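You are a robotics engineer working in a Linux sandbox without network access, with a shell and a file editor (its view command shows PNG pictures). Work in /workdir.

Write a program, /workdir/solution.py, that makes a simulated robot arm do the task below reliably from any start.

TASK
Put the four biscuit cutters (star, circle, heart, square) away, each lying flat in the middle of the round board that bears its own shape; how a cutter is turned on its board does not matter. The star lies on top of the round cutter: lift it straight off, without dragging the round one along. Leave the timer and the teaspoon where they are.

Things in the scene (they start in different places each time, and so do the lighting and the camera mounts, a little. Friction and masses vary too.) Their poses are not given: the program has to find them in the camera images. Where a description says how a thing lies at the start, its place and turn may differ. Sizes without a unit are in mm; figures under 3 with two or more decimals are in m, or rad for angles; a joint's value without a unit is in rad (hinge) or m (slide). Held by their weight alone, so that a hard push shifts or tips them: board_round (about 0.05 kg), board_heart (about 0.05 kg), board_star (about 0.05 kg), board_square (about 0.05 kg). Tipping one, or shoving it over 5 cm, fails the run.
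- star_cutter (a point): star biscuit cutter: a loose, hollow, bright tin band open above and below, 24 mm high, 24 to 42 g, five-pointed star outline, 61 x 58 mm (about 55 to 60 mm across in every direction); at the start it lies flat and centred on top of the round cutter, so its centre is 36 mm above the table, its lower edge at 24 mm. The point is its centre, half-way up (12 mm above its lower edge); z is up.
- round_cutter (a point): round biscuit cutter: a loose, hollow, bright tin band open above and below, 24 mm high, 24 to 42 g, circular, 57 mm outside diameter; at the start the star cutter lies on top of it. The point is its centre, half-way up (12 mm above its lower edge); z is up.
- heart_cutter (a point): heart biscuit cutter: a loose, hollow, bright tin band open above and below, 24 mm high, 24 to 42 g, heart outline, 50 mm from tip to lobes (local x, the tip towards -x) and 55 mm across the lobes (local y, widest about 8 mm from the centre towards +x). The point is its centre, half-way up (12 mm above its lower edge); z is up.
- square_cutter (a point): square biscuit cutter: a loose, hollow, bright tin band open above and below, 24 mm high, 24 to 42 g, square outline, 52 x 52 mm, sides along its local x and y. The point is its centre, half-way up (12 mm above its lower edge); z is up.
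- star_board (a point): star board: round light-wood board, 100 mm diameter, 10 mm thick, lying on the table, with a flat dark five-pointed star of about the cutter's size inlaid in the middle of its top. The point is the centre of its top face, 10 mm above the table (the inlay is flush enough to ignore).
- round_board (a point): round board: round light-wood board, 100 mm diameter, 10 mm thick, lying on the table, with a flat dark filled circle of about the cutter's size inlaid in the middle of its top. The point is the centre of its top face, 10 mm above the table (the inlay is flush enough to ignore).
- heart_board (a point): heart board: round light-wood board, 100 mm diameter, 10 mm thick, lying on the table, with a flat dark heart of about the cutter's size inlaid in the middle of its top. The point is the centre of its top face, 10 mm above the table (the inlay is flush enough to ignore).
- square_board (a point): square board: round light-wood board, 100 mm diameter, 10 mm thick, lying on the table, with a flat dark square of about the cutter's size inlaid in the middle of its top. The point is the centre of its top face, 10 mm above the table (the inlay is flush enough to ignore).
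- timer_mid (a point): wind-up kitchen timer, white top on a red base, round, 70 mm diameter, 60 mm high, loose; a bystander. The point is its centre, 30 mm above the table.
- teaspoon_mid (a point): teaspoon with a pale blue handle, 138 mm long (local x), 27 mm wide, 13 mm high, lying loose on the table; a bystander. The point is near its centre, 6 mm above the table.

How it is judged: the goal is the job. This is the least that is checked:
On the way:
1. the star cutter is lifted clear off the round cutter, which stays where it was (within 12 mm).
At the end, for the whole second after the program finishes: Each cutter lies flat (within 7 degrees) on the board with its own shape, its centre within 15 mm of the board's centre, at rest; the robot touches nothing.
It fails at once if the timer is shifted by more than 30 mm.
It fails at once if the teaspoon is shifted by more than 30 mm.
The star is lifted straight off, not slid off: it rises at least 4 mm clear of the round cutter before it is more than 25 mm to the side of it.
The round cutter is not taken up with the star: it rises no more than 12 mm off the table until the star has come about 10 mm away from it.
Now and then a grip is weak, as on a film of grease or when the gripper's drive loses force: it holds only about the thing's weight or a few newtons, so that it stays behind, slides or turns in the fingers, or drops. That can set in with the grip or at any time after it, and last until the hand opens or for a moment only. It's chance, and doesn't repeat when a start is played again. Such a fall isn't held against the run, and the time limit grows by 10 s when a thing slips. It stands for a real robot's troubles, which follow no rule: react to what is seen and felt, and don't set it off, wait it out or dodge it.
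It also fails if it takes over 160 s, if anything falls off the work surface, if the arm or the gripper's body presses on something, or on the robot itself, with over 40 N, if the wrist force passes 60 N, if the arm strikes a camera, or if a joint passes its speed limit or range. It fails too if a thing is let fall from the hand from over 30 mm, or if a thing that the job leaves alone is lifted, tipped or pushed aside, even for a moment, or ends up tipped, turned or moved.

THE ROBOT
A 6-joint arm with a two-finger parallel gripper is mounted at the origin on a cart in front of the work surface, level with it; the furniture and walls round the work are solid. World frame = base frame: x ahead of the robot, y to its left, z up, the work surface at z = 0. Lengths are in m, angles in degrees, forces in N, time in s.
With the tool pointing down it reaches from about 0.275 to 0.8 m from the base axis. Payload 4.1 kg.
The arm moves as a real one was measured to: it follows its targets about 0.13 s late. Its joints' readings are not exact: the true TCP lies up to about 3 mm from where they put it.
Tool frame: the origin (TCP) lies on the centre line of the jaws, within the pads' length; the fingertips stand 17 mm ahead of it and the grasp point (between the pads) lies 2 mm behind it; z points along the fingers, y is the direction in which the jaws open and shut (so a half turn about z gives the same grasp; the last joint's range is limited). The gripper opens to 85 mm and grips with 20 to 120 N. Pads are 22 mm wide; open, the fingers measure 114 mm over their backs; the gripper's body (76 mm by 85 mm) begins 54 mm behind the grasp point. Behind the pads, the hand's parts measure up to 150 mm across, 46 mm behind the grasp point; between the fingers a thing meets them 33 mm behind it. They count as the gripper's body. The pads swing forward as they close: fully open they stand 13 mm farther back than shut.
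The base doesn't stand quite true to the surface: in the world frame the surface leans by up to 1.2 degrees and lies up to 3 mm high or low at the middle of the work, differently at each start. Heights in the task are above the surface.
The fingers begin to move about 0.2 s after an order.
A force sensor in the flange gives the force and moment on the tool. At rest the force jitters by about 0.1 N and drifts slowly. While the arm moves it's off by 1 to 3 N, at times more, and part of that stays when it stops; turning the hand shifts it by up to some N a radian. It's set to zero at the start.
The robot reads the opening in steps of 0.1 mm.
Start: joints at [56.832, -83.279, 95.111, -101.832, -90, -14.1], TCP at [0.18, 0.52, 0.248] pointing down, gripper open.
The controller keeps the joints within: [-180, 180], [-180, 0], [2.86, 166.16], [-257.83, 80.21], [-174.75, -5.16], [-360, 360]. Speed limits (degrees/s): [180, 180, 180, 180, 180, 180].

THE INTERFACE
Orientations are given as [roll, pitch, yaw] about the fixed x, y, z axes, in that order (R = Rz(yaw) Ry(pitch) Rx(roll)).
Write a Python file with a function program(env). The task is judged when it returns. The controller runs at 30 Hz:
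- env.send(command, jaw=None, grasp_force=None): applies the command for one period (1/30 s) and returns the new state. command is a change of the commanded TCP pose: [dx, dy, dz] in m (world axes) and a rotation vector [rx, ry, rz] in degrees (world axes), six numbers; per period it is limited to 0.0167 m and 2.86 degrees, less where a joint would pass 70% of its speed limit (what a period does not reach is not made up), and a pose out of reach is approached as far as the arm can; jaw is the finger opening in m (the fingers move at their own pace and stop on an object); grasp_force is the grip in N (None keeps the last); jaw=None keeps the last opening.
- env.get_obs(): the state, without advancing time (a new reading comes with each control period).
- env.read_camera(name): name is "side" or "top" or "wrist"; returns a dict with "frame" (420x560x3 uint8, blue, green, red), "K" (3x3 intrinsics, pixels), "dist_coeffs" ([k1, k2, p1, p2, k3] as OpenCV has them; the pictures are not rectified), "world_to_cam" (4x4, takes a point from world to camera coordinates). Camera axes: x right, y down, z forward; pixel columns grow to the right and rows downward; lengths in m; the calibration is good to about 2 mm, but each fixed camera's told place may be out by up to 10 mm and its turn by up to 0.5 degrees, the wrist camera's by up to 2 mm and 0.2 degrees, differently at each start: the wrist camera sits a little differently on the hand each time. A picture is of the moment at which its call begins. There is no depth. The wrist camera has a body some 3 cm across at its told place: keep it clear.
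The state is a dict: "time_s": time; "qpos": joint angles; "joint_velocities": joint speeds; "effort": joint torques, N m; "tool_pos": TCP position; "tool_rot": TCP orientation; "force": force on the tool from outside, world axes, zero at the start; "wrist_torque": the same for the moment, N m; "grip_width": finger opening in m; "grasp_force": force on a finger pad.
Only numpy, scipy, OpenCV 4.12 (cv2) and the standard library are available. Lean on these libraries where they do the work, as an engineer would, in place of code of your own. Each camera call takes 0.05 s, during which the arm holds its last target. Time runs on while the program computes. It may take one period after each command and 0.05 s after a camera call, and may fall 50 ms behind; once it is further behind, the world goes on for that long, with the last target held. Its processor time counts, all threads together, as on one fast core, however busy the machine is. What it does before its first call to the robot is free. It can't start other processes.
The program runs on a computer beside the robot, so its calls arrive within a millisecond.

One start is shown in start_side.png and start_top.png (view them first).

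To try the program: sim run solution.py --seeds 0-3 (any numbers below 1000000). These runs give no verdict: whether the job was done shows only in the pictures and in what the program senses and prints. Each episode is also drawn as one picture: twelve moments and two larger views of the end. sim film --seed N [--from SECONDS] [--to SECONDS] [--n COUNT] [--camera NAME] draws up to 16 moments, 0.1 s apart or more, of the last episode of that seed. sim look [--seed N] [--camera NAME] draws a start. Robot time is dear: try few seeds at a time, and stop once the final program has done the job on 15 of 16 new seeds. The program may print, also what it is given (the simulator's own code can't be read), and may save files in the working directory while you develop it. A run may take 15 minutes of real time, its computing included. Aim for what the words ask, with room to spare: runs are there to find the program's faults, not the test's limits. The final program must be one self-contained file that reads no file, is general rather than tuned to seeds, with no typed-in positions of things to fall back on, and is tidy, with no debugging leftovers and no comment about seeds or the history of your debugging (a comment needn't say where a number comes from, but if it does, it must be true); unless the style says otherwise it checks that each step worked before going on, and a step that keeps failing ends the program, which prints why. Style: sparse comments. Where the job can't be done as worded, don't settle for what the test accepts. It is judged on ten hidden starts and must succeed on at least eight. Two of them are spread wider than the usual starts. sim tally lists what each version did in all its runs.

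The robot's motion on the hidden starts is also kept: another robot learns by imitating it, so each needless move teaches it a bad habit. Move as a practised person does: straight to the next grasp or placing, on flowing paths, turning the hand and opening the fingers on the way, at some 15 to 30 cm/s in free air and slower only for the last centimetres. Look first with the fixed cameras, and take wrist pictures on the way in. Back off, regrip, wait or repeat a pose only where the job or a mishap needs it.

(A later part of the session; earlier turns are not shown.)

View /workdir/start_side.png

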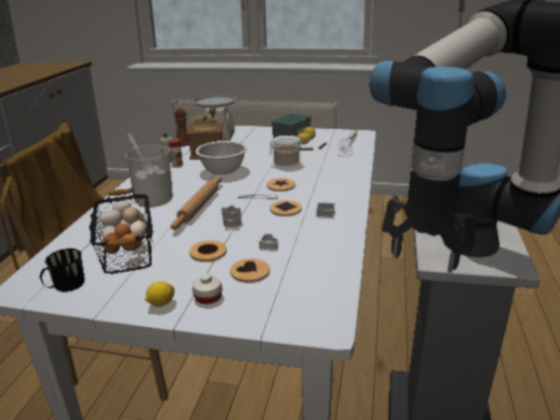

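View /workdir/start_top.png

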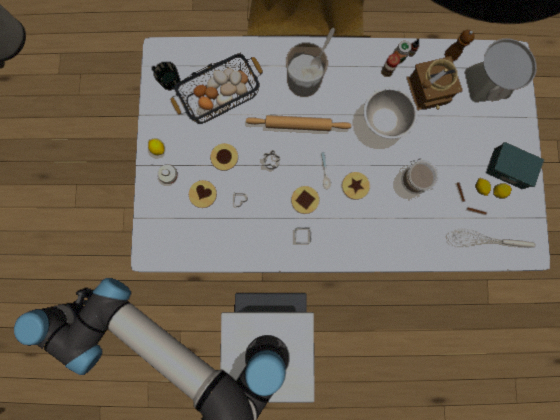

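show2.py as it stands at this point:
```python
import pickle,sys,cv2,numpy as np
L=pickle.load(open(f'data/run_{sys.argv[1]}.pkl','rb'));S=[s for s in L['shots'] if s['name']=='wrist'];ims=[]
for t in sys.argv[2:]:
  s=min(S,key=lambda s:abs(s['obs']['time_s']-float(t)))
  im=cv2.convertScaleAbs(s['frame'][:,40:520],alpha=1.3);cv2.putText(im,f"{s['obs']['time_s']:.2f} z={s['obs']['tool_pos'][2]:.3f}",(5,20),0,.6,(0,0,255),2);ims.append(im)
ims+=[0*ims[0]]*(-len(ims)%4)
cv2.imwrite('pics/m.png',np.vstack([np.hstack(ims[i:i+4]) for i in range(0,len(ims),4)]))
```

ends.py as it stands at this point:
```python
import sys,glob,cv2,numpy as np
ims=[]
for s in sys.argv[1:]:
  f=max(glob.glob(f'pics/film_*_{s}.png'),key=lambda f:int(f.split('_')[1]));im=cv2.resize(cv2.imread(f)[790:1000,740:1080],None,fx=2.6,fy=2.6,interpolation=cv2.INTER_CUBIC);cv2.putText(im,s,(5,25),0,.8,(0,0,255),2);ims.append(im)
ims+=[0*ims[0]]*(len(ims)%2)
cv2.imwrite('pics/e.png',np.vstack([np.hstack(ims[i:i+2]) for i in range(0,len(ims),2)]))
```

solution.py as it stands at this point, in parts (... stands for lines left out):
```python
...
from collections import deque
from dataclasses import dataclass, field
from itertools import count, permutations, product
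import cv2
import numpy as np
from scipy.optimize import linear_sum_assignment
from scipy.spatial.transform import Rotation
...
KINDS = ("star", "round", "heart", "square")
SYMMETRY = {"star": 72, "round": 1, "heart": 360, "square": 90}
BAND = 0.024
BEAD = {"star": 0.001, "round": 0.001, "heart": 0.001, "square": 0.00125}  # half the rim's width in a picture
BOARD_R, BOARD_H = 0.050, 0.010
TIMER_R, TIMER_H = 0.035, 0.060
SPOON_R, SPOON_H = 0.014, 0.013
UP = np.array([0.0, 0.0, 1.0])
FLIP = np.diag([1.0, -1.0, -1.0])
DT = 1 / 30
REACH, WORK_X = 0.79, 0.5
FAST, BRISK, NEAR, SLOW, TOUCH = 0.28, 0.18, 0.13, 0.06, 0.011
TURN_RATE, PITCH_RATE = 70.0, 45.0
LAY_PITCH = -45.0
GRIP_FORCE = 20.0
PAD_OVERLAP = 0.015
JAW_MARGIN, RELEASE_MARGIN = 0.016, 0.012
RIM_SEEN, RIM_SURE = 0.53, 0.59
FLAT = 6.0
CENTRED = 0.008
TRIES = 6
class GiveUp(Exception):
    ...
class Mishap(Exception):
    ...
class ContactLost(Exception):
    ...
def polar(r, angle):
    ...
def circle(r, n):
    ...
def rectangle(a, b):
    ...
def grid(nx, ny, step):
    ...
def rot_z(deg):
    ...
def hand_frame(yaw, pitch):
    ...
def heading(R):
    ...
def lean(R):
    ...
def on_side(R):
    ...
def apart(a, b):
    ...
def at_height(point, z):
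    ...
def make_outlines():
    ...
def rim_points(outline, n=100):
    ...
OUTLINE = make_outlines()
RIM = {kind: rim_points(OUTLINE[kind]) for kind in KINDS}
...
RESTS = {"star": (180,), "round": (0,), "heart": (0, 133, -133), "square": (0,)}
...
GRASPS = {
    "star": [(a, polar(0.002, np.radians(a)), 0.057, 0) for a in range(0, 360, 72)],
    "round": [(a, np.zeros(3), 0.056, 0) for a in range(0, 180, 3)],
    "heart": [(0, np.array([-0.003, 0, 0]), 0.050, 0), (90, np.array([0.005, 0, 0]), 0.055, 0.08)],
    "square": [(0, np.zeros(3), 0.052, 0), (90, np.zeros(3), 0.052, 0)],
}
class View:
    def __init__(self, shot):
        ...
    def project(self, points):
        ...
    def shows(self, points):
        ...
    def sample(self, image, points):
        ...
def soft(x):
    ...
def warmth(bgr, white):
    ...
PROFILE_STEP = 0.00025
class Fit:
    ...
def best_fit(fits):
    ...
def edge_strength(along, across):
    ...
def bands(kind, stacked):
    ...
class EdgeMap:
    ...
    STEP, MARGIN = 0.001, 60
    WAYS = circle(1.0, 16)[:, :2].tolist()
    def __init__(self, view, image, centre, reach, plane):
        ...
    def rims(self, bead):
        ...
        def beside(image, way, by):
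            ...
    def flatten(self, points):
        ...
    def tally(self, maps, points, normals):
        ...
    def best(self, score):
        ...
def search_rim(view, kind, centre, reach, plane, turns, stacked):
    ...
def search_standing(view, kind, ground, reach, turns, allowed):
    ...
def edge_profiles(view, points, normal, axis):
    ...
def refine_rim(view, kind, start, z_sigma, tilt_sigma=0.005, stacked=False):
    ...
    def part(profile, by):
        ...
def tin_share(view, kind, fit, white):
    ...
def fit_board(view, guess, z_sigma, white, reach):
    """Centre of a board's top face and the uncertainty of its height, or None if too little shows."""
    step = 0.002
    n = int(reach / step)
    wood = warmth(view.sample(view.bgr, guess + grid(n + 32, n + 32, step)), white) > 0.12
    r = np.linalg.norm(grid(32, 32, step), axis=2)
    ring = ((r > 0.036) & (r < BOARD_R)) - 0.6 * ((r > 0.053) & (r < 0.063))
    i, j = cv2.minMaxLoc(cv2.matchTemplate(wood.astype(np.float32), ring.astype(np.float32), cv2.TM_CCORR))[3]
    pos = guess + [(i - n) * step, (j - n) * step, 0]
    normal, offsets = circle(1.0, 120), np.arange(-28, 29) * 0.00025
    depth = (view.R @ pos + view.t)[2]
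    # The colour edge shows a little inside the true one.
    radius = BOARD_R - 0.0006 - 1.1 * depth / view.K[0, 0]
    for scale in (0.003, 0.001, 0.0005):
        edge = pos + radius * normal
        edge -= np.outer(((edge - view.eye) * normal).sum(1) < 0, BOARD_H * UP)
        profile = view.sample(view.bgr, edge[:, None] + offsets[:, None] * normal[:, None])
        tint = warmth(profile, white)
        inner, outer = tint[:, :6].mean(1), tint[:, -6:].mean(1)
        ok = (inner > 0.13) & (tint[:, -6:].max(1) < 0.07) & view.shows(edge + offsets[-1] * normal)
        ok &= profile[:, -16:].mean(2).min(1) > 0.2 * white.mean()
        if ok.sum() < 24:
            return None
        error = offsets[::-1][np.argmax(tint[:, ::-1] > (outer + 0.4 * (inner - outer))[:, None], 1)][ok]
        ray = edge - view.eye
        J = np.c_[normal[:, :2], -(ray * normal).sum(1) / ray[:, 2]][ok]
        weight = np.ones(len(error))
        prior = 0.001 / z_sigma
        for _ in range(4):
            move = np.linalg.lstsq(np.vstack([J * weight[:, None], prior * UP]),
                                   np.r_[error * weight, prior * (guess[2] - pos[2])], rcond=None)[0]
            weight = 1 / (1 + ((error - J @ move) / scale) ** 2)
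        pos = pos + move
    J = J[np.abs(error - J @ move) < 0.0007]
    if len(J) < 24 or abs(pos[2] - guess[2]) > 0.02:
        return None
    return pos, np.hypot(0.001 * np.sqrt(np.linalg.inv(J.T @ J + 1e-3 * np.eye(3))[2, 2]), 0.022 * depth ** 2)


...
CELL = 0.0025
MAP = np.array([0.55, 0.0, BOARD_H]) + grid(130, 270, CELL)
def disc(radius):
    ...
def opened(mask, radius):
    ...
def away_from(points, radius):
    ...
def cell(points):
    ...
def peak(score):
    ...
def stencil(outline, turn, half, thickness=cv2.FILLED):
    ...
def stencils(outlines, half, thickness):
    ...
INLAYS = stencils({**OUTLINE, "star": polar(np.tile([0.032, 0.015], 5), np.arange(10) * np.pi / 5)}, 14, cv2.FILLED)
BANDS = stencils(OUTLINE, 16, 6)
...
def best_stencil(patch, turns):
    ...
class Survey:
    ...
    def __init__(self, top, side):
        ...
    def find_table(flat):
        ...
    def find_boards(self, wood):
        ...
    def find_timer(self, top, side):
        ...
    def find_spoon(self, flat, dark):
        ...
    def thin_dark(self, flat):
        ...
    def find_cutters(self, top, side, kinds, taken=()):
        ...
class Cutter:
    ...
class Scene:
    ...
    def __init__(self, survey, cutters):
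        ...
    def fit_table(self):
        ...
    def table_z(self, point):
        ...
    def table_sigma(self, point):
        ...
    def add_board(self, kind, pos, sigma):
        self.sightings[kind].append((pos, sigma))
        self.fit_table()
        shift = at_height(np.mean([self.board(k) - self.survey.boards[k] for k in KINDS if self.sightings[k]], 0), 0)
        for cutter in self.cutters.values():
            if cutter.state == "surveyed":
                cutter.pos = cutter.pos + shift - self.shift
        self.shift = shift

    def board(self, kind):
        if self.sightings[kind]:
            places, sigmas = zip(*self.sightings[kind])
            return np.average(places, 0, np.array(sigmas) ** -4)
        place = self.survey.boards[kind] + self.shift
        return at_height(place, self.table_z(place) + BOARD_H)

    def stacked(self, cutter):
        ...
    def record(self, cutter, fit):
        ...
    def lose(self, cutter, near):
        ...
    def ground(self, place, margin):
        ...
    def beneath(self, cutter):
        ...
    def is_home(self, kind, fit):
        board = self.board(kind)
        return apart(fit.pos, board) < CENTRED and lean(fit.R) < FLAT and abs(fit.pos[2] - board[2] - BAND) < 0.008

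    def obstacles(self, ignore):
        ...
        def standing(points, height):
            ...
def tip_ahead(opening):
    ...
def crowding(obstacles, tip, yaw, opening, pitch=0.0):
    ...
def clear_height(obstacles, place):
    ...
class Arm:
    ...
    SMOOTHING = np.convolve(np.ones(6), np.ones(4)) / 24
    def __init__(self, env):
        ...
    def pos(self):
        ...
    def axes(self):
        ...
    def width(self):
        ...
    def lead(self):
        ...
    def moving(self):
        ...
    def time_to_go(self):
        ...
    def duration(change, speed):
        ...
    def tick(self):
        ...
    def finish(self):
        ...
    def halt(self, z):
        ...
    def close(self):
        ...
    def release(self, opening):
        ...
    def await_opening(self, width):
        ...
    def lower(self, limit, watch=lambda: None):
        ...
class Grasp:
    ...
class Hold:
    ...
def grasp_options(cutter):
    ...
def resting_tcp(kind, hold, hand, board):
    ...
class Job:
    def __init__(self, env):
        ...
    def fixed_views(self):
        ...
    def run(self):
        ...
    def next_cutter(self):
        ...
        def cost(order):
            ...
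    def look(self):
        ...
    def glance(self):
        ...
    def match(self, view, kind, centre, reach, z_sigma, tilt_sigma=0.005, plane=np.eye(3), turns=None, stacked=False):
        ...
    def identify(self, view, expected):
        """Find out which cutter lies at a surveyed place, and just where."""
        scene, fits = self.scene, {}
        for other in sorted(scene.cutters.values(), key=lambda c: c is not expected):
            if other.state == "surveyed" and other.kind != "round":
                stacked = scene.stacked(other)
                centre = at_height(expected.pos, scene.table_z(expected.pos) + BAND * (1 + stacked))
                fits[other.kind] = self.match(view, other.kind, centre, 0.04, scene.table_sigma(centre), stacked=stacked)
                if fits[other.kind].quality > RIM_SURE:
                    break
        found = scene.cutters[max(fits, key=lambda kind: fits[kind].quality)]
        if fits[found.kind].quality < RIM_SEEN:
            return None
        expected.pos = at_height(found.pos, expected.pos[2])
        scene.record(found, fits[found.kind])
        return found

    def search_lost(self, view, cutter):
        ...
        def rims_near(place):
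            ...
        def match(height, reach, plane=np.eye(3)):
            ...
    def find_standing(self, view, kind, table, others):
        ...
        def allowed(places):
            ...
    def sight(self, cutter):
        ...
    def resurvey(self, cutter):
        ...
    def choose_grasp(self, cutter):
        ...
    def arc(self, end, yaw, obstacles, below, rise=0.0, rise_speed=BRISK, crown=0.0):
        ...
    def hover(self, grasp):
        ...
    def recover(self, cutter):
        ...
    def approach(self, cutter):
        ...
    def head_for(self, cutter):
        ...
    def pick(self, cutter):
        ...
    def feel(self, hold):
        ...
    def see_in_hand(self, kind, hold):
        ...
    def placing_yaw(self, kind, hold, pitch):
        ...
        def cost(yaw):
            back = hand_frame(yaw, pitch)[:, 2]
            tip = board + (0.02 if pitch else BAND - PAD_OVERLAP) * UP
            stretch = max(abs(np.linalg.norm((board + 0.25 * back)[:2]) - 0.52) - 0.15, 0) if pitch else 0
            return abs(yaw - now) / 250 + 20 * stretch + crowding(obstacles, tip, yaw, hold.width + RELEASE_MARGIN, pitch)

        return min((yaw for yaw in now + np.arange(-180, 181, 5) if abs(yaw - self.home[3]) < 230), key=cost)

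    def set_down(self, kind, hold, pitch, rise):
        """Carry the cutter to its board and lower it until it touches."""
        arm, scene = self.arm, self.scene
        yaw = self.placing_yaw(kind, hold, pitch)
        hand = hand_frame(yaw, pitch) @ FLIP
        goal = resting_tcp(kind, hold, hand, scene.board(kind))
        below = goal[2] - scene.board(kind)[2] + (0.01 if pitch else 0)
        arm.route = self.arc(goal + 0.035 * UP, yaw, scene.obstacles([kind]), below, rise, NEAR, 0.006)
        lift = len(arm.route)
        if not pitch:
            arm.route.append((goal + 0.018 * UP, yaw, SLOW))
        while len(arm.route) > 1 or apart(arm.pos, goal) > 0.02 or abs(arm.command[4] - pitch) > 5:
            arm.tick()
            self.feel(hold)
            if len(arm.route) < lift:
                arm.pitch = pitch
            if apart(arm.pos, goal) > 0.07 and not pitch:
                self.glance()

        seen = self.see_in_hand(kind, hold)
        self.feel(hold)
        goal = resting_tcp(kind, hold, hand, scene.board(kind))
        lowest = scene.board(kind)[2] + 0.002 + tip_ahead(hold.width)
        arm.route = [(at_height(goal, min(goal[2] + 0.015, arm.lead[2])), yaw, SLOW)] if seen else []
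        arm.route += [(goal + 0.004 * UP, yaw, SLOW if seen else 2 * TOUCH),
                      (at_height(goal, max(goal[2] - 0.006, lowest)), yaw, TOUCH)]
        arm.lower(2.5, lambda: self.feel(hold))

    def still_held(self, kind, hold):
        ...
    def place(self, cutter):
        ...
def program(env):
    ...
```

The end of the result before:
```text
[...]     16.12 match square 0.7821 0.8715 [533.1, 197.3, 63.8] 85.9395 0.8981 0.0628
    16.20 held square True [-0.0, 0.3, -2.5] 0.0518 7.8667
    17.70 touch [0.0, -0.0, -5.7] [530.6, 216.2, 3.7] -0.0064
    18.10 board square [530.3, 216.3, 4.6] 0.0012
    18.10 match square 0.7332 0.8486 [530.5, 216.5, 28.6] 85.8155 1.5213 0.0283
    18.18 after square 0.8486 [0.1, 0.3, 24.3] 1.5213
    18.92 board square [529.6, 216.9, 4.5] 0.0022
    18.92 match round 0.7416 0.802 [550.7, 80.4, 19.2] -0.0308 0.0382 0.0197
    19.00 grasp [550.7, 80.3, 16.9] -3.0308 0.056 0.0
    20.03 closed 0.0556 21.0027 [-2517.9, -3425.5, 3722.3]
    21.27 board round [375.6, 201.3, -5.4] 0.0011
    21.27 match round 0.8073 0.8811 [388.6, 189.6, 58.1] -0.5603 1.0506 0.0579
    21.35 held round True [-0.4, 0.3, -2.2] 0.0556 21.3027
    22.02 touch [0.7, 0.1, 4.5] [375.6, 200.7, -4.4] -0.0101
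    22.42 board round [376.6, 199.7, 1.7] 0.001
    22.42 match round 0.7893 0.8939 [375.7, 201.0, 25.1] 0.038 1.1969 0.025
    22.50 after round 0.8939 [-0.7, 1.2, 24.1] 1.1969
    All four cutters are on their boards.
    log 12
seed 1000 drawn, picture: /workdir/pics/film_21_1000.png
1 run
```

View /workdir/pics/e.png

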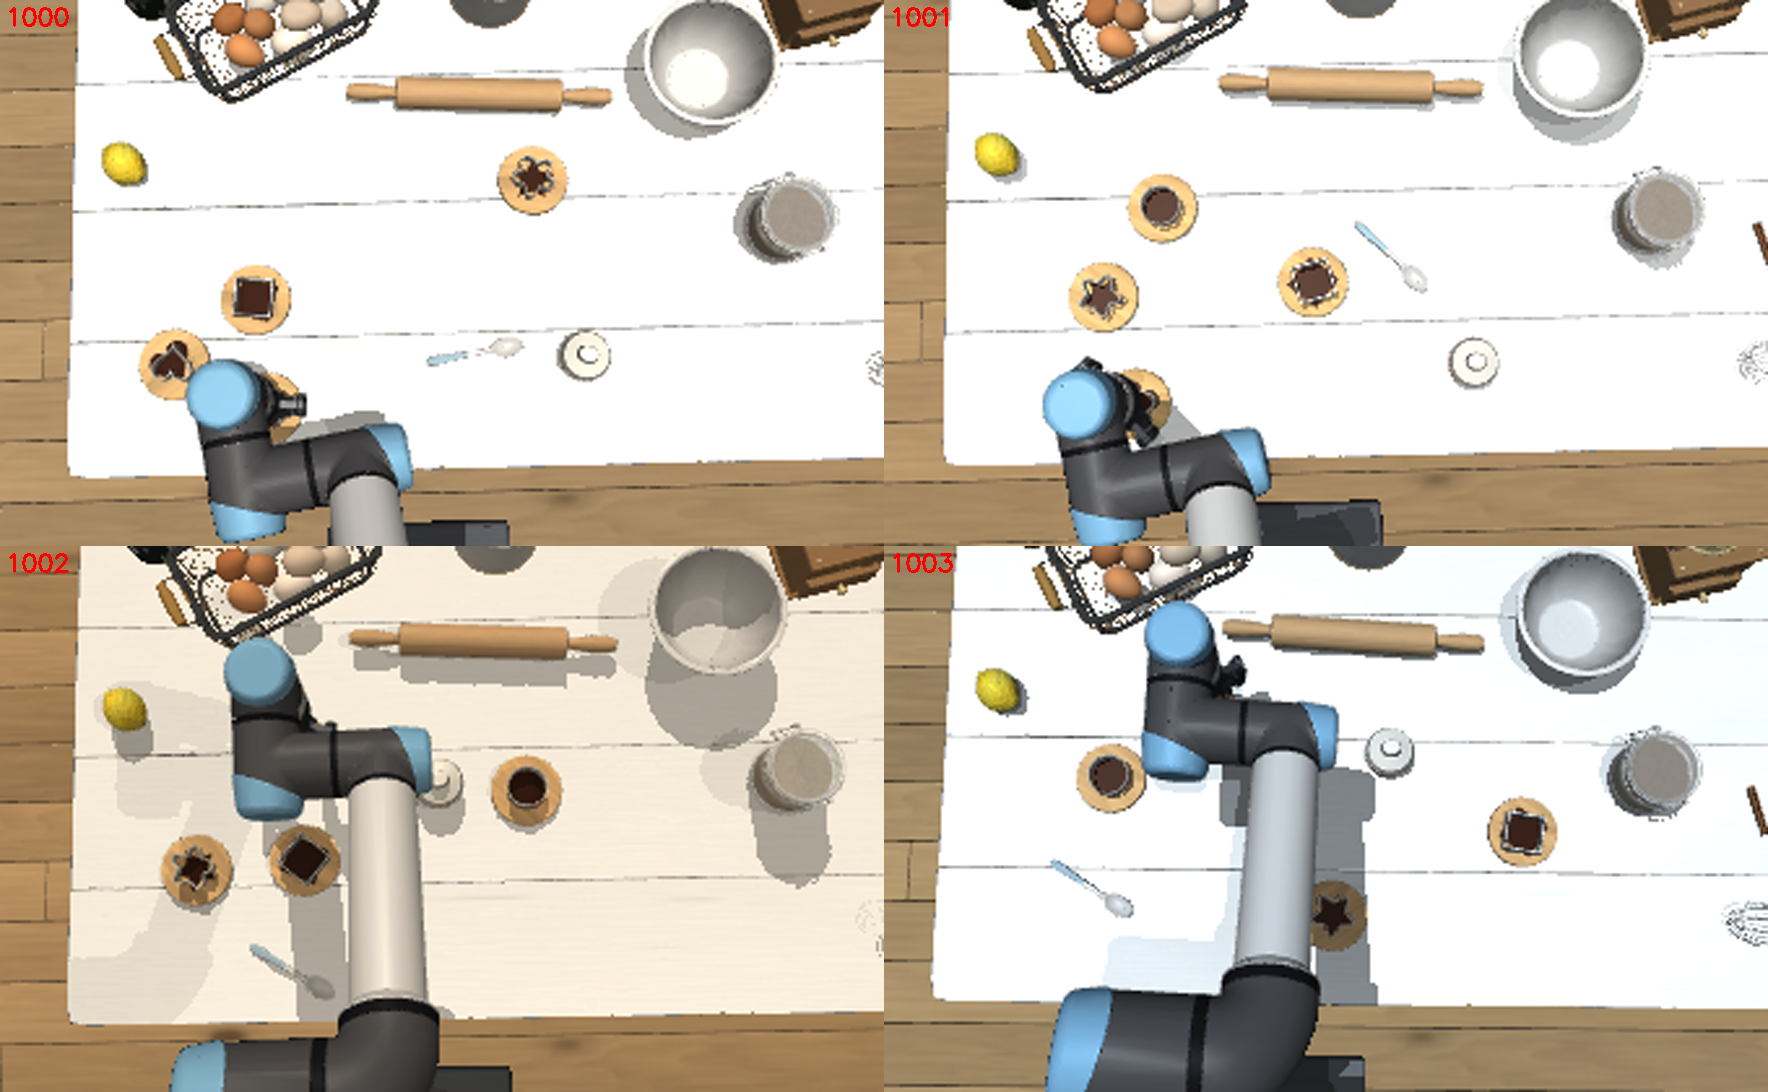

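```bash
cd /workdir; diff <(grep -v 'DBG(' src.py) solution.py && echo in-sync; cat > t12.py <<'E'
import pickle,numpy as np
R=[]
for r in (1,2,3,4,5,10,11,12):
  L=pickle.load(open(f'data/run_{r}.pkl','rb'));D=L['dbg'];S={}
  for n,(t,i,a) in enumerate(D):
    if a[0]=='board': S.setdefault(a[1],[]).append((a[2][2],a[3]))
    if a[0]=='held': kind=a[1];gf=a[-1]
    if a[0]=='touch':
      err,board,tab=a[-3:]
      if gf<15 or err[2]<-.0055: continue
      true=board[2]+err[2];z,s=np.array(S[kind]).T;own=np.average(z,weights=np.hypot(s,.0012)**-2)
      R.append(np.array([true-board[2],true-tab-.01,true-own,true-(own+tab+.01)/2,true-max(own,tab+.01)])*1000)
R=np.array(R);print('now plane own mean max',len(R));print(R.mean(0).round(1),R.std(0).round(1),R.max(0).round(1),R.min(0).round(1),sep='\n')
E
python3 t12.py
```

```text
in-sync
now plane own mean max 27
[-0.3 -0.5 -0.2 -0.3 -0.6]
[1.7 1.2 1.6 1.4 1.2]
[4.5 1.8 3.3 2.3 1.8]
[-4. -4. -4. -4. -4.]
```

```bash
cd /workdir; python3 - <<'E'
s=open('src.py').read()
a='''            return np.average(places, 0, np.array(sigmas) ** -4)
        place = self.survey.boards[kind] + self.shift
'''
assert s.count(a)==1
s=s.replace(a,'''            place = np.average(places, 0, np.array(sigmas) ** -4)
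        else:
            place = self.survey.boards[kind] + self.shift
''')
open('src.py','w').write(s)
E
grep -v 'DBG(' src.py > solution.py; sed -n 1,38p solution.py; sim run solution.py --seeds 2000-2003; python3 ends.py 2000 2001 2002 2003
```

View /workdir/pics/e.png

```text
"""Put four biscuit cutters on the boards that bear their shapes.

The fixed cameras give the layout; the wrist camera refines each cutter, each
board and the height of the table on the way in, and checks each step.
"""
from collections import deque
from dataclasses import dataclass, field
from itertools import count, permutations, product

import cv2
import numpy as np
from scipy.optimize import linear_sum_assignment
from scipy.spatial.transform import Rotation

cv2.setNumThreads(1)

KINDS = ("star", "round", "heart", "square")
SYMMETRY = {"star": 72, "round": 1, "heart": 360, "square": 90}
BAND = 0.024
BEAD = {"star": 0.001, "round": 0.001, "heart": 0.001, "square": 0.00125}  # half the rim's width in a picture
BOARD_R, BOARD_H = 0.050, 0.010
TIMER_R, TIMER_H = 0.035, 0.060
SPOON_R, SPOON_H = 0.014, 0.013
UP = np.array([0.0, 0.0, 1.0])
FLIP = np.diag([1.0, -1.0, -1.0])

DT = 1 / 30
REACH, WORK_X = 0.79, 0.5
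FAST, BRISK, NEAR, SLOW, TOUCH = 0.28, 0.18, 0.13, 0.06, 0.011
TURN_RATE, PITCH_RATE = 70.0, 45.0
LAY_PITCH = -45.0
GRIP_FORCE = 20.0
PAD_OVERLAP = 0.015
JAW_MARGIN, RELEASE_MARGIN = 0.016, 0.012
RIM_SEEN, RIM_SURE = 0.53, 0.59
FLAT = 6.0
CENTRED = 0.008
TRIES = 6
seed 2000: ran (24.2 s, 0.38 s of it while the program computed)
  peaks (forces smoothed over 0.04 s; joint_speed as a share of its limit): {'wrist_N': 12.08, 'joint_speed': 0.26}
  printed:
    All four cutters are on their boards.
seed 2001: ran (27.75 s, 0.38 s of it while the program computed)
  peaks (forces smoothed over 0.04 s; joint_speed as a share of its limit): {'wrist_N': 9.69, 'joint_speed': 0.4}
  printed:
    All four cutters are on their boards.
seed 2002: ran (25.32 s, 0.38 s of it while the program computed)
  peaks (forces smoothed over 0.04 s; joint_speed as a share of its limit): {'wrist_N': 8.34, 'joint_speed': 0.24}
  printed:
    All four cutters are on their boards.
seed 2003: ran (26.01 s, 0.39 s of it while the program computed)
  peaks (forces smoothed over 0.04 s; joint_speed as a share of its limit): {'wrist_N': 18.25, 'joint_speed': 0.3}
  printed:
    All four cutters are on their boards.
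seed 2000 drawn, picture: /workdir/pics/film_25_2000.png
seed 2001 drawn, picture: /workdir/pics/film_25_2001.png
seed 2002 drawn, picture: /workdir/pics/film_25_2002.png
seed 2003 drawn, picture: /workdir/pics/film_25_2003.png
4 run
```

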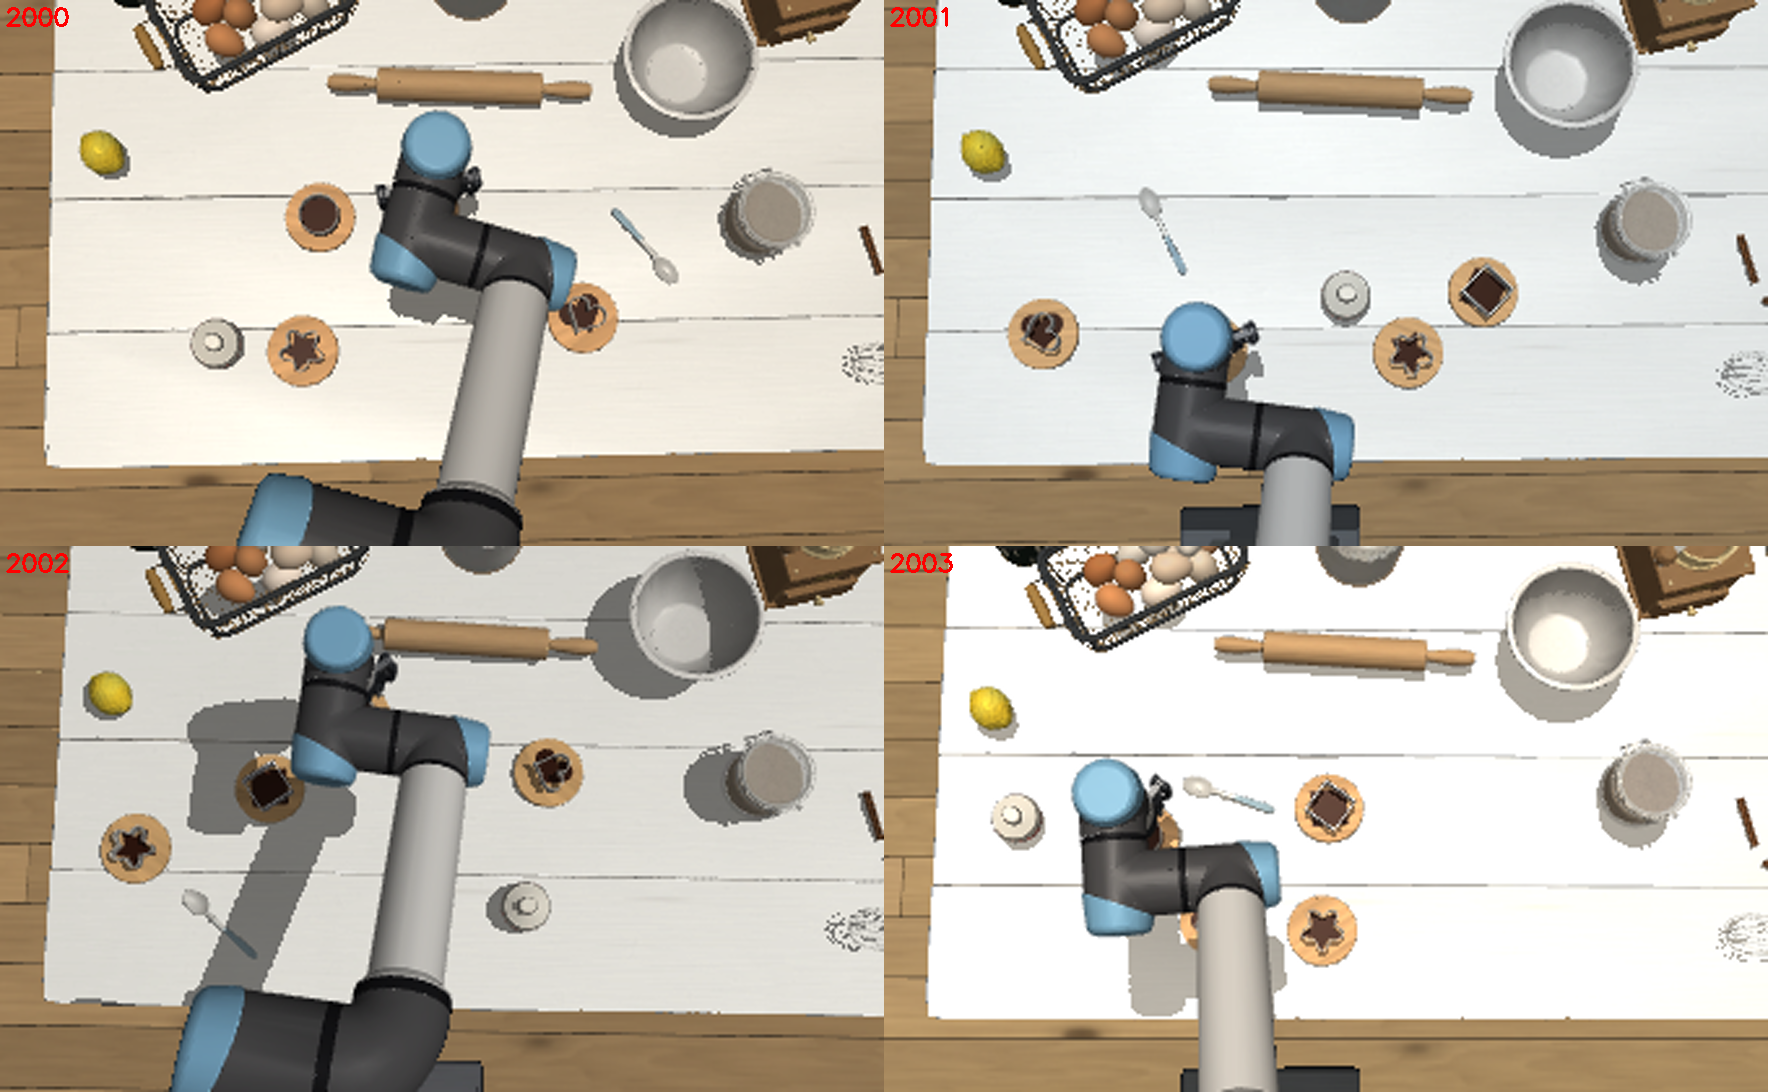

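```bash
cd /workdir; cat > ends.py <<'E'
import sys,glob,cv2,numpy as np
ims=[]
for s in sys.argv[1:]:
  F=cv2.imread(max(glob.glob(f'pics/film_*_{s}.png'),key=lambda f:int(f.split('_')[1])))
  im=np.hstack([cv2.resize(F[800:990,750:1040],(640,420),interpolation=cv2.INTER_CUBIC),F[700:1120,160:440]]);cv2.putText(im,s,(5,25),0,.8,(0,0,255),2);ims.append(im)
ims+=[0*ims[0]]*(len(ims)%2)
cv2.imwrite('pics/e.png',np.vstack([np.hstack(ims[i:i+2]) for i in range(0,len(ims),2)]))
E
sim run solution.py --seeds 2004-2007 | grep -v drawn; python3 ends.py $(seq 2000 2007)
```

View /workdir/pics/e.png

```text
seed 2004: ran (22.51 s, 0.38 s of it while the program computed)
  peaks (forces smoothed over 0.04 s; joint_speed as a share of its limit): {'wrist_N': 15.19, 'joint_speed': 0.28}
  printed:
    All four cutters are on their boards.
seed 2005: ran (23.65 s, 0.37 s of it while the program computed)
  peaks (forces smoothed over 0.04 s; joint_speed as a share of its limit): {'wrist_N': 16.69, 'joint_speed': 0.27}
  printed:
    All four cutters are on their boards.
seed 2006: ran (27.57 s, 0.37 s of it while the program computed)
  peaks (forces smoothed over 0.04 s; joint_speed as a share of its limit): {'wrist_N': 24.65, 'joint_speed': 0.29}
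  printed:
    square cutter: it does not lie flat in the middle of its board
    All four cutters are on their boards.
seed 2007: ran (25.72 s, 0.38 s of it while the program computed)
  peaks (forces smoothed over 0.04 s; joint_speed as a share of its limit): {'wrist_N': 10.89, 'joint_speed': 0.27}
  printed:
    All four cutters are on their boards.
4 run
```

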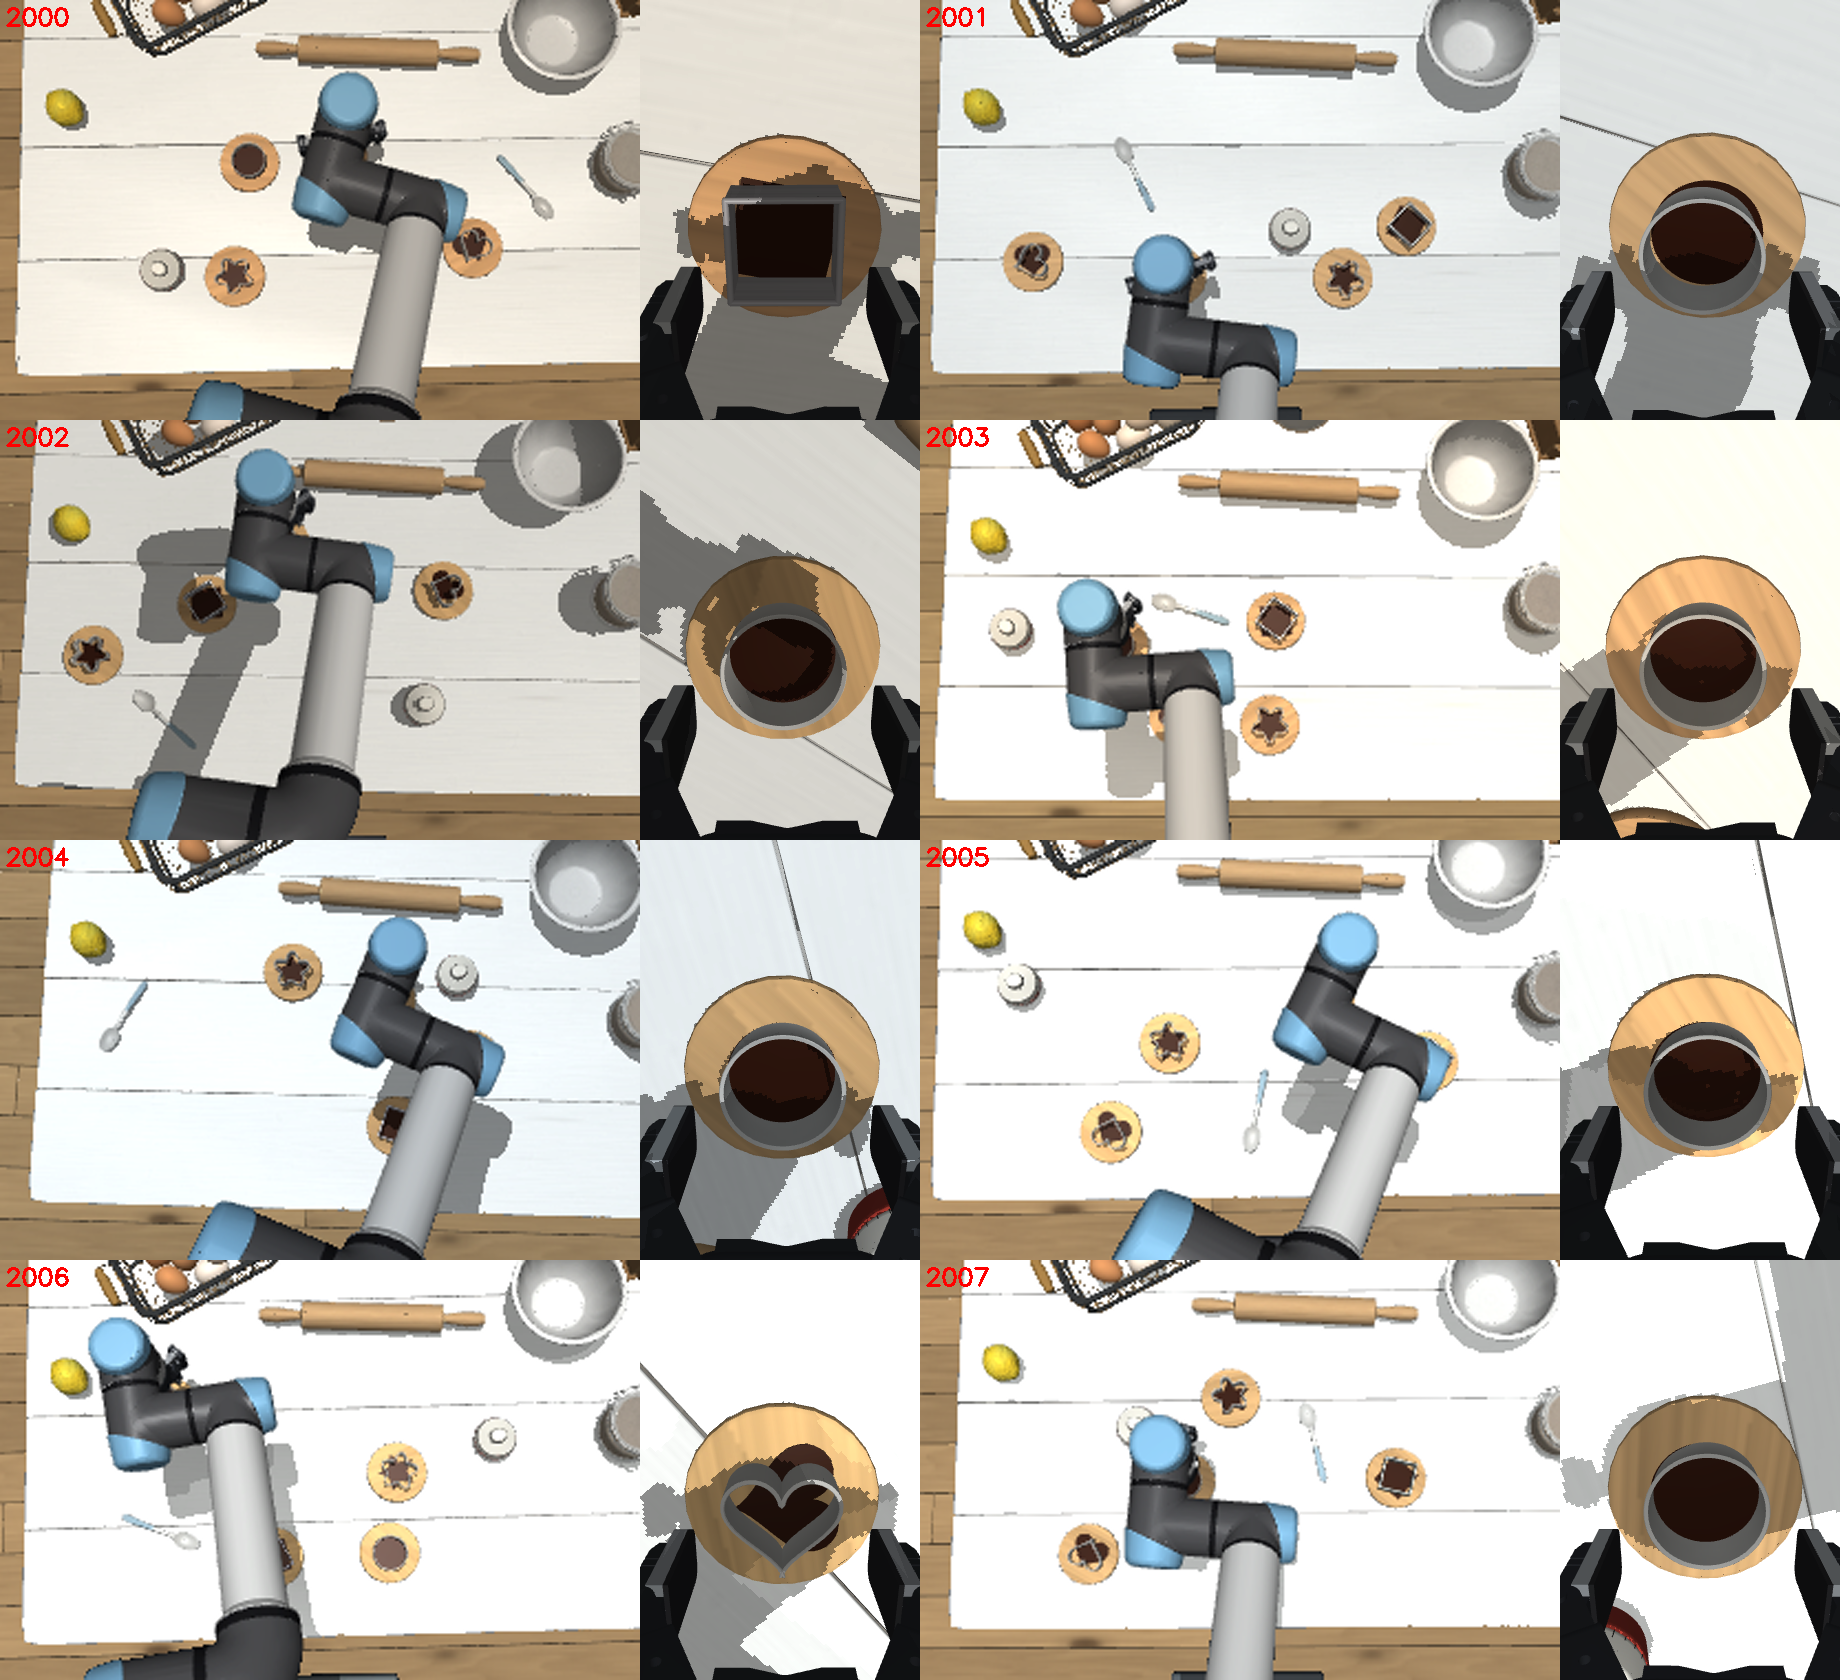

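```bash
cd /workdir; sim film --seed 2006 --from 3 --to 12 --n 16 --camera wrist; cat src.py harness.py > dev.py; sim run dev.py --seeds 2006 | head -40; ls -t pics | head -3
```

```text
picture: /workdir/pics/part_3_2006.png
seed 2006: ran (27.54 s, 0.34 s of it while the program computed)
  peaks (forces smoothed over 0.04 s; joint_speed as a share of its limit): {'wrist_N': 16.33, 'joint_speed': 0.29}
  printed:
    2.27 match square 0.7676 0.8634 [561.2, 373.9, 21.5] 29.6178 0.0249 0.024
    2.36 grasp [561.2, 373.9, 19.9] 29.6178 0.052 0.0
    3.46 closed 0.0515 22.0587 [857.6, -1389.0, 580.7]
    5.12 match square 0.7919 0.8732 [440.9, 80.8, 66.7] 29.563 0.3762 0.068
    5.21 held square True [-0.4, -1.0, -0.1] 0.0515 22.067
    6.51 touch [0.4, -0.1, -4.3] [435.0, 65.0, 10.0] 0.0
    6.91 board square [416.7, 67.3, 4.4] 0.0007
    6.91 match square 0.6813 0.8448 [435.2, 65.4, 30.0] 29.6869 0.9084 0.0287
    6.99 after square 0.8448 [18.6, -1.9, 25.3] 0.9084
    square cutter: it does not lie flat in the middle of its board
    7.59 board square [417.7, 67.5, 5.5] 0.0015
    7.59 match square 0.6761 0.8381 [435.4, 65.6, 30.1] 29.4026 0.9423 0.0188
    7.67 match square 0.7293 0.8353 [435.5, 65.7, 30.5] 29.3933 1.0664 0.0288
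    7.71 match square 0.4961 0.8182 [435.9, 66.0, 32.7] 29.6018 2.9908 0.0428
    7.74 match square 0.7566 0.8395 [435.2, 65.5, 29.2] 29.2862 1.1994 0.0288
    8.14 board round [421.7, -126.6, 6.2] 0.0061
    8.14 board square [417.6, 67.5, 5.3] 0.0014
    8.14 second square 0.8487 [435.3, 65.7, 29.8] 29.3627 -0.005
    8.14 grasp [435.2, 65.6, 28.2] 29.3627 0.052 0.0
    9.32 closed 0.0515 21.9117 [1390.9, -1686.7, 2009.7]
    9.69 board square [417.0, 67.4, 5.0] 0.0022
    9.69 match square 0.8058 0.8802 [434.2, 66.3, 45.8] 29.2846 0.1844 0.0456
    9.78 held square True [-0.2, -1.0, -1.7] 0.0515 21.7174
    10.81 touch [0.2, -0.0, 0.8] [416.7, 67.3, 4.9] -0.0051
    11.21 board square [417.8, 67.3, 6.6] 0.0011
    11.21 match square 0.7591 0.8477 [416.7, 67.4, 29.9] 29.3351 0.1345 0.0293
    11.29 after square 0.8477 [-0.2, 0.1, 24.6] 0.1345
    12.39 board star [553.6, -144.3, 4.7] 0.0018
    12.39 match star 0.6187 0.6983 [622.7, -47.9, 44.6] 61.4566 0.0222 0.0438
    12.47 grasp [621.3, -46.5, 42.1] 43.4566 0.057 0.0
    13.57 closed 0.0564 20.8928 [508.2, -1139.8, 2728.3]
    14.47 board star [554.7, -142.7, 1.1] 0.002
    14.47 match star 0.744 0.8424 [563.3, -130.8, 67.8] 61.2929 0.8133 0.0673
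    14.56 held star True [0.2, 1.6, -2.8] 0.0564 21.2433
    15.29 touch [0.2, -0.1, 2.5] [553.9, -143.8, 4.2] -0.0058
    15.69 board star [555.3, -141.8, 7.2] 0.0008
    15.69 match star 0.7235 0.8125 [553.8, -143.8, 30.5] 61.3487 0.897 0.0305
film_30_2006.png
part_3_2006.png
e.png
```

```bash
cd /workdir; python3 show2.py 13 2.27 5.12 6.91 7.59; cat > t13.py <<'E'
from solution import *; import pickle,glob
# how often does the board fit succeed in the picture taken just before set-down, given an error in the guess?
rng=np.random.default_rng(0);res=[]
for r in (1,2,3,4,5,10,11,12,13):
  L=pickle.load(open(f'data/run_{r}.pkl','rb'));D=L['dbg'];white=np.median(L['shots'][0]['frame'][150:250,150:400].reshape(-1,3),0)
  for t,i,a in D:
    if a[0]=='held':
      B=[b for _,_,b in D if b[0]=='board' and b[1]==a[1]];true=min(B,key=lambda b:b[3])[2];v=View(L['shots'][i]);e=[]
      for d in circle(.018,6):
        f=fit_board(v,true+d+rng.normal()*.003*UP,.008,white,.034);e.append(np.nan if f is None or f[1]>.01 else apart(f[0],true)*1000)
      res.append(e)
      if not np.all(np.array(e)<5): print(r,round(t,1),a[1],np.round(e,1))
res=np.array(res);print(len(res),np.isnan(res).mean(),np.nanmax(res))
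E
python3 t13.py
```

View /workdir/pics/m.png

```text
3 12.6 round [0.2 0.2 0.3 0.2 nan 0.2]
5 19.9 heart [nan 0.1 0.1 0.1 0.1 0.1]
13 5.2 square [nan nan nan nan nan nan]
38 0.03508771929824561 4.04656881785785
```

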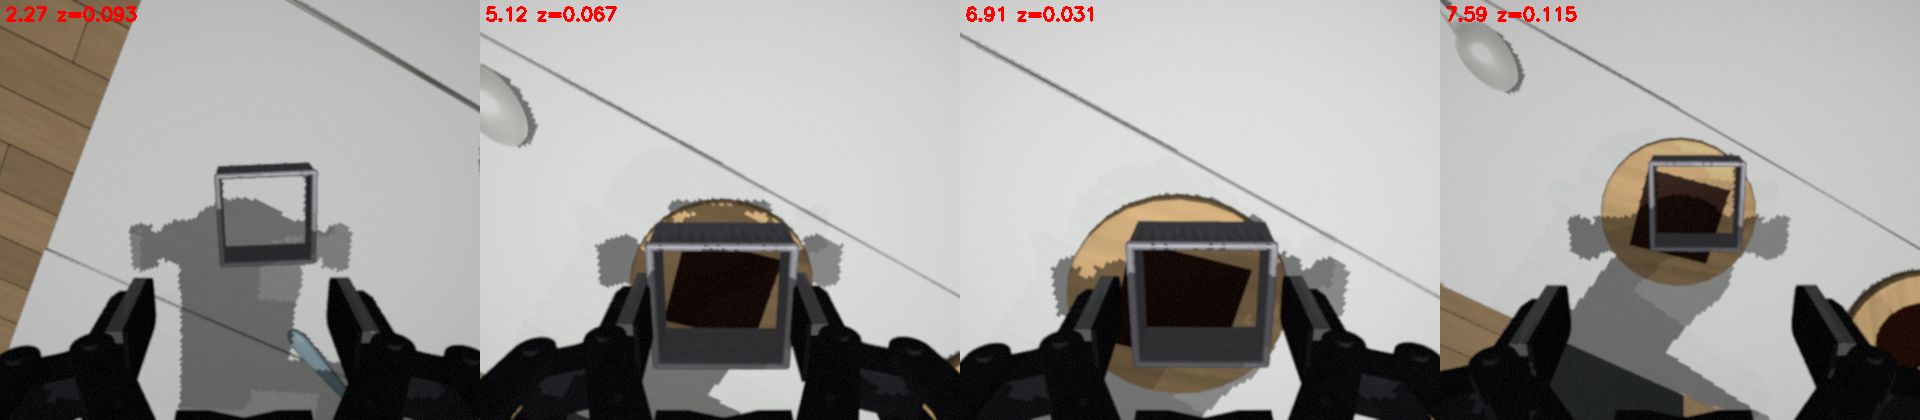

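```bash
cd /workdir; cat > edit10.py <<'E'
s=open('src.py').read()
def rep(a,b):
    global s
    assert s.count(a)==1,(a,s.count(a)); s=s.replace(a,b)
rep('ring = ((r > 0.036) & (r < BOARD_R)) - 0.6 * ((r > 0.053) & (r < 0.063))','ring = (r < BOARD_R) * (0.3 + (r > 0.042)) - 3 * ((r > 0.054) & (r < 0.063))')
rep('''        shift = at_height(np.mean([self.board(k) - self.survey.boards[k] for k in KINDS if self.sightings[k]], 0), 0)
        for cutter''','''        self.realign(np.mean([self.board(k) - self.survey.boards[k] for k in KINDS if self.sightings[k]], 0))

    def realign(self, shift):
        """Set how far the top camera's places lie from the wrist camera's."""
        shift = at_height(shift, 0)
        for cutter''')
rep('''        expected.pos = at_height(found.pos''','''        if not any(scene.sightings.values()):
            scene.realign(scene.shift + fits[found.kind].pos - expected.pos)
        expected.pos = at_height(found.pos''')
rep('''        board = self.board(kind)
        return apart(fit.pos, board) < CENTRED and lean(fit.R) < FLAT and abs(fit.pos[2] - board[2] - BAND) < 0.008
''','''        board = self.board(kind)
        lying = lean(fit.R) < FLAT and abs(fit.pos[2] - board[2] - BAND) < 0.008
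        return bool(self.sightings[kind]) and lying and apart(fit.pos, board) < CENTRED
''')
rep('''        self.feel(hold)
        goal = resting_tcp''','''        self.feel(hold)
        if not scene.sightings[kind]:
            self.peek(kind, hold)
        goal = resting_tcp''')
rep('''    def set_down(self''','''    def peek(self, kind, hold):
        """Draw back until the held cutter no longer hides its board."""
        arm, scene = self.arm, self.scene
        for _ in range(2):
            back = arm.lead[:3] - 0.03 * rot_z(arm.lead[3])[:, 0]
            arm.route = self.arc(back, arm.lead[3], scene.obstacles([kind]), BAND + 0.01)
            while arm.moving:
                arm.tick()
                self.feel(hold)
            self.look()
            if scene.sightings[kind]:
                return
        raise GiveUp(f"the {kind} board is not where it was seen")

    def set_down(self''')
rep('''        arm.route = [(at_height(goal, min(goal[2] + 0.015, arm.lead[2])), yaw, SLOW)] if seen else []
''','''        level = apart(goal, arm.lead) > 0.02
        arm.route = [(at_height(goal, arm.lead[2]), yaw, NEAR)] if level else []
        arm.route += [(at_height(goal, min(goal[2] + 0.015, arm.lead[2])), yaw, SLOW)] if seen else []
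''')
s=s.replace('''        level = apart(goal, arm.lead) > 0.02
        arm.route = [(at_height(goal, arm.lead[2]), yaw, NEAR)] if level else []''','''        arm.route = [(at_height(goal, arm.lead[2]), yaw, NEAR)] if apart(goal, arm.lead) > 0.02 else []''')
open('src.py','w').write(s)
E
python3 edit10.py; grep -v 'DBG(' src.py > solution.py; python3 t13.py
cat > nopeek.py <<'E'

_add=Scene.add_board;_ok=set();_peek=Job.peek
Scene.add_board=lambda s,k,p,g: _add(s,k,p,g) if k in _ok or k!='star' else None
def _p(s,k,h): _ok.add(k);print('PEEK',k);_peek(s,k,h)
Job.peek=_p
E
cat src.py harness.py nopeek.py > dev.py; sim run dev.py --seeds 2006 | grep -v ' match \| closed \| grasp '
```

```text
5 19.9 heart [nan 0.1 0.1 0.1 0.1 0.1]
13 5.2 square [1.1 1.4 nan 1.1 nan 1.4]
38 0.013157894736842105 4.04656881785785
seed 2006: ran (24.79 s, 0.34 s of it while the program computed)
  peaks (forces smoothed over 0.04 s; joint_speed as a share of its limit): {'wrist_N': 15.59, 'joint_speed': 0.29}
  printed:
    5.12 board square [417.2, 65.8, 2.6] 0.0017
    5.21 held square True [-0.2, -0.9, -0.4] 0.0518 9.1632
    6.78 touch [0.0, -0.0, -5.8] [417.2, 65.8, 5.2] -0.0048
    7.17 board square [417.7, 67.3, 6.6] 0.0011
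    7.26 after square 0.8586 [-0.1, -1.5, 24.4] 0.2502
    8.39 board star [553.6, -144.3, 4.8] 0.0018
    10.47 board star [555.1, -141.8, 8.1] 0.0013
    10.56 held star True [-0.2, 1.6, -2.0] 0.0564 21.2208
    PEEK star
    10.99 board star [555.4, -141.3, 7.5] 0.0008
    10.99 board round [418.1, -125.7, 3.5] 0.0017
    12.38 touch [0.2, -0.1, -0.5] [555.4, -141.3, 7.1] -0.0029
    12.78 board star [555.2, -141.8, 7.2] 0.0007
    12.86 after star 0.7916 [0.2, 0.6, 23.7] 0.7583
    13.46 board star [554.0, -143.1, 6.1] 0.0014
    15.88 board round [421.8, -125.3, 8.0] 0.0014
    15.96 held round True [0.4, -1.0, -2.5] 0.0556 21.2937
    16.89 touch [0.3, -0.2, -0.1] [419.4, -125.5, 6.0] -0.004
    17.29 board round [421.9, -125.3, 6.8] 0.0009
    17.38 after round 0.8853 [-2.0, 0.1, 24.6] 1.368
    18.54 board star [554.2, -142.7, 7.3] 0.0014
    21.73 board heart [676.0, 238.3, 7.1] 0.0009
    21.81 held heart True [-4.3, -1.0, -3.1] 0.0543 21.3914
    22.68 touch [0.2, 0.0, 0.8] [676.0, 238.3, 7.2] -0.0028
    23.07 board heart [675.8, 238.0, 6.5] 0.0007
    23.16 after heart 0.7788 [-0.2, 0.1, 25.0] 1.4074
    All four cutters are on their boards.
    log 14
seed 2006 drawn, picture: /workdir/pics/film_31_2006.png
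1 run
```

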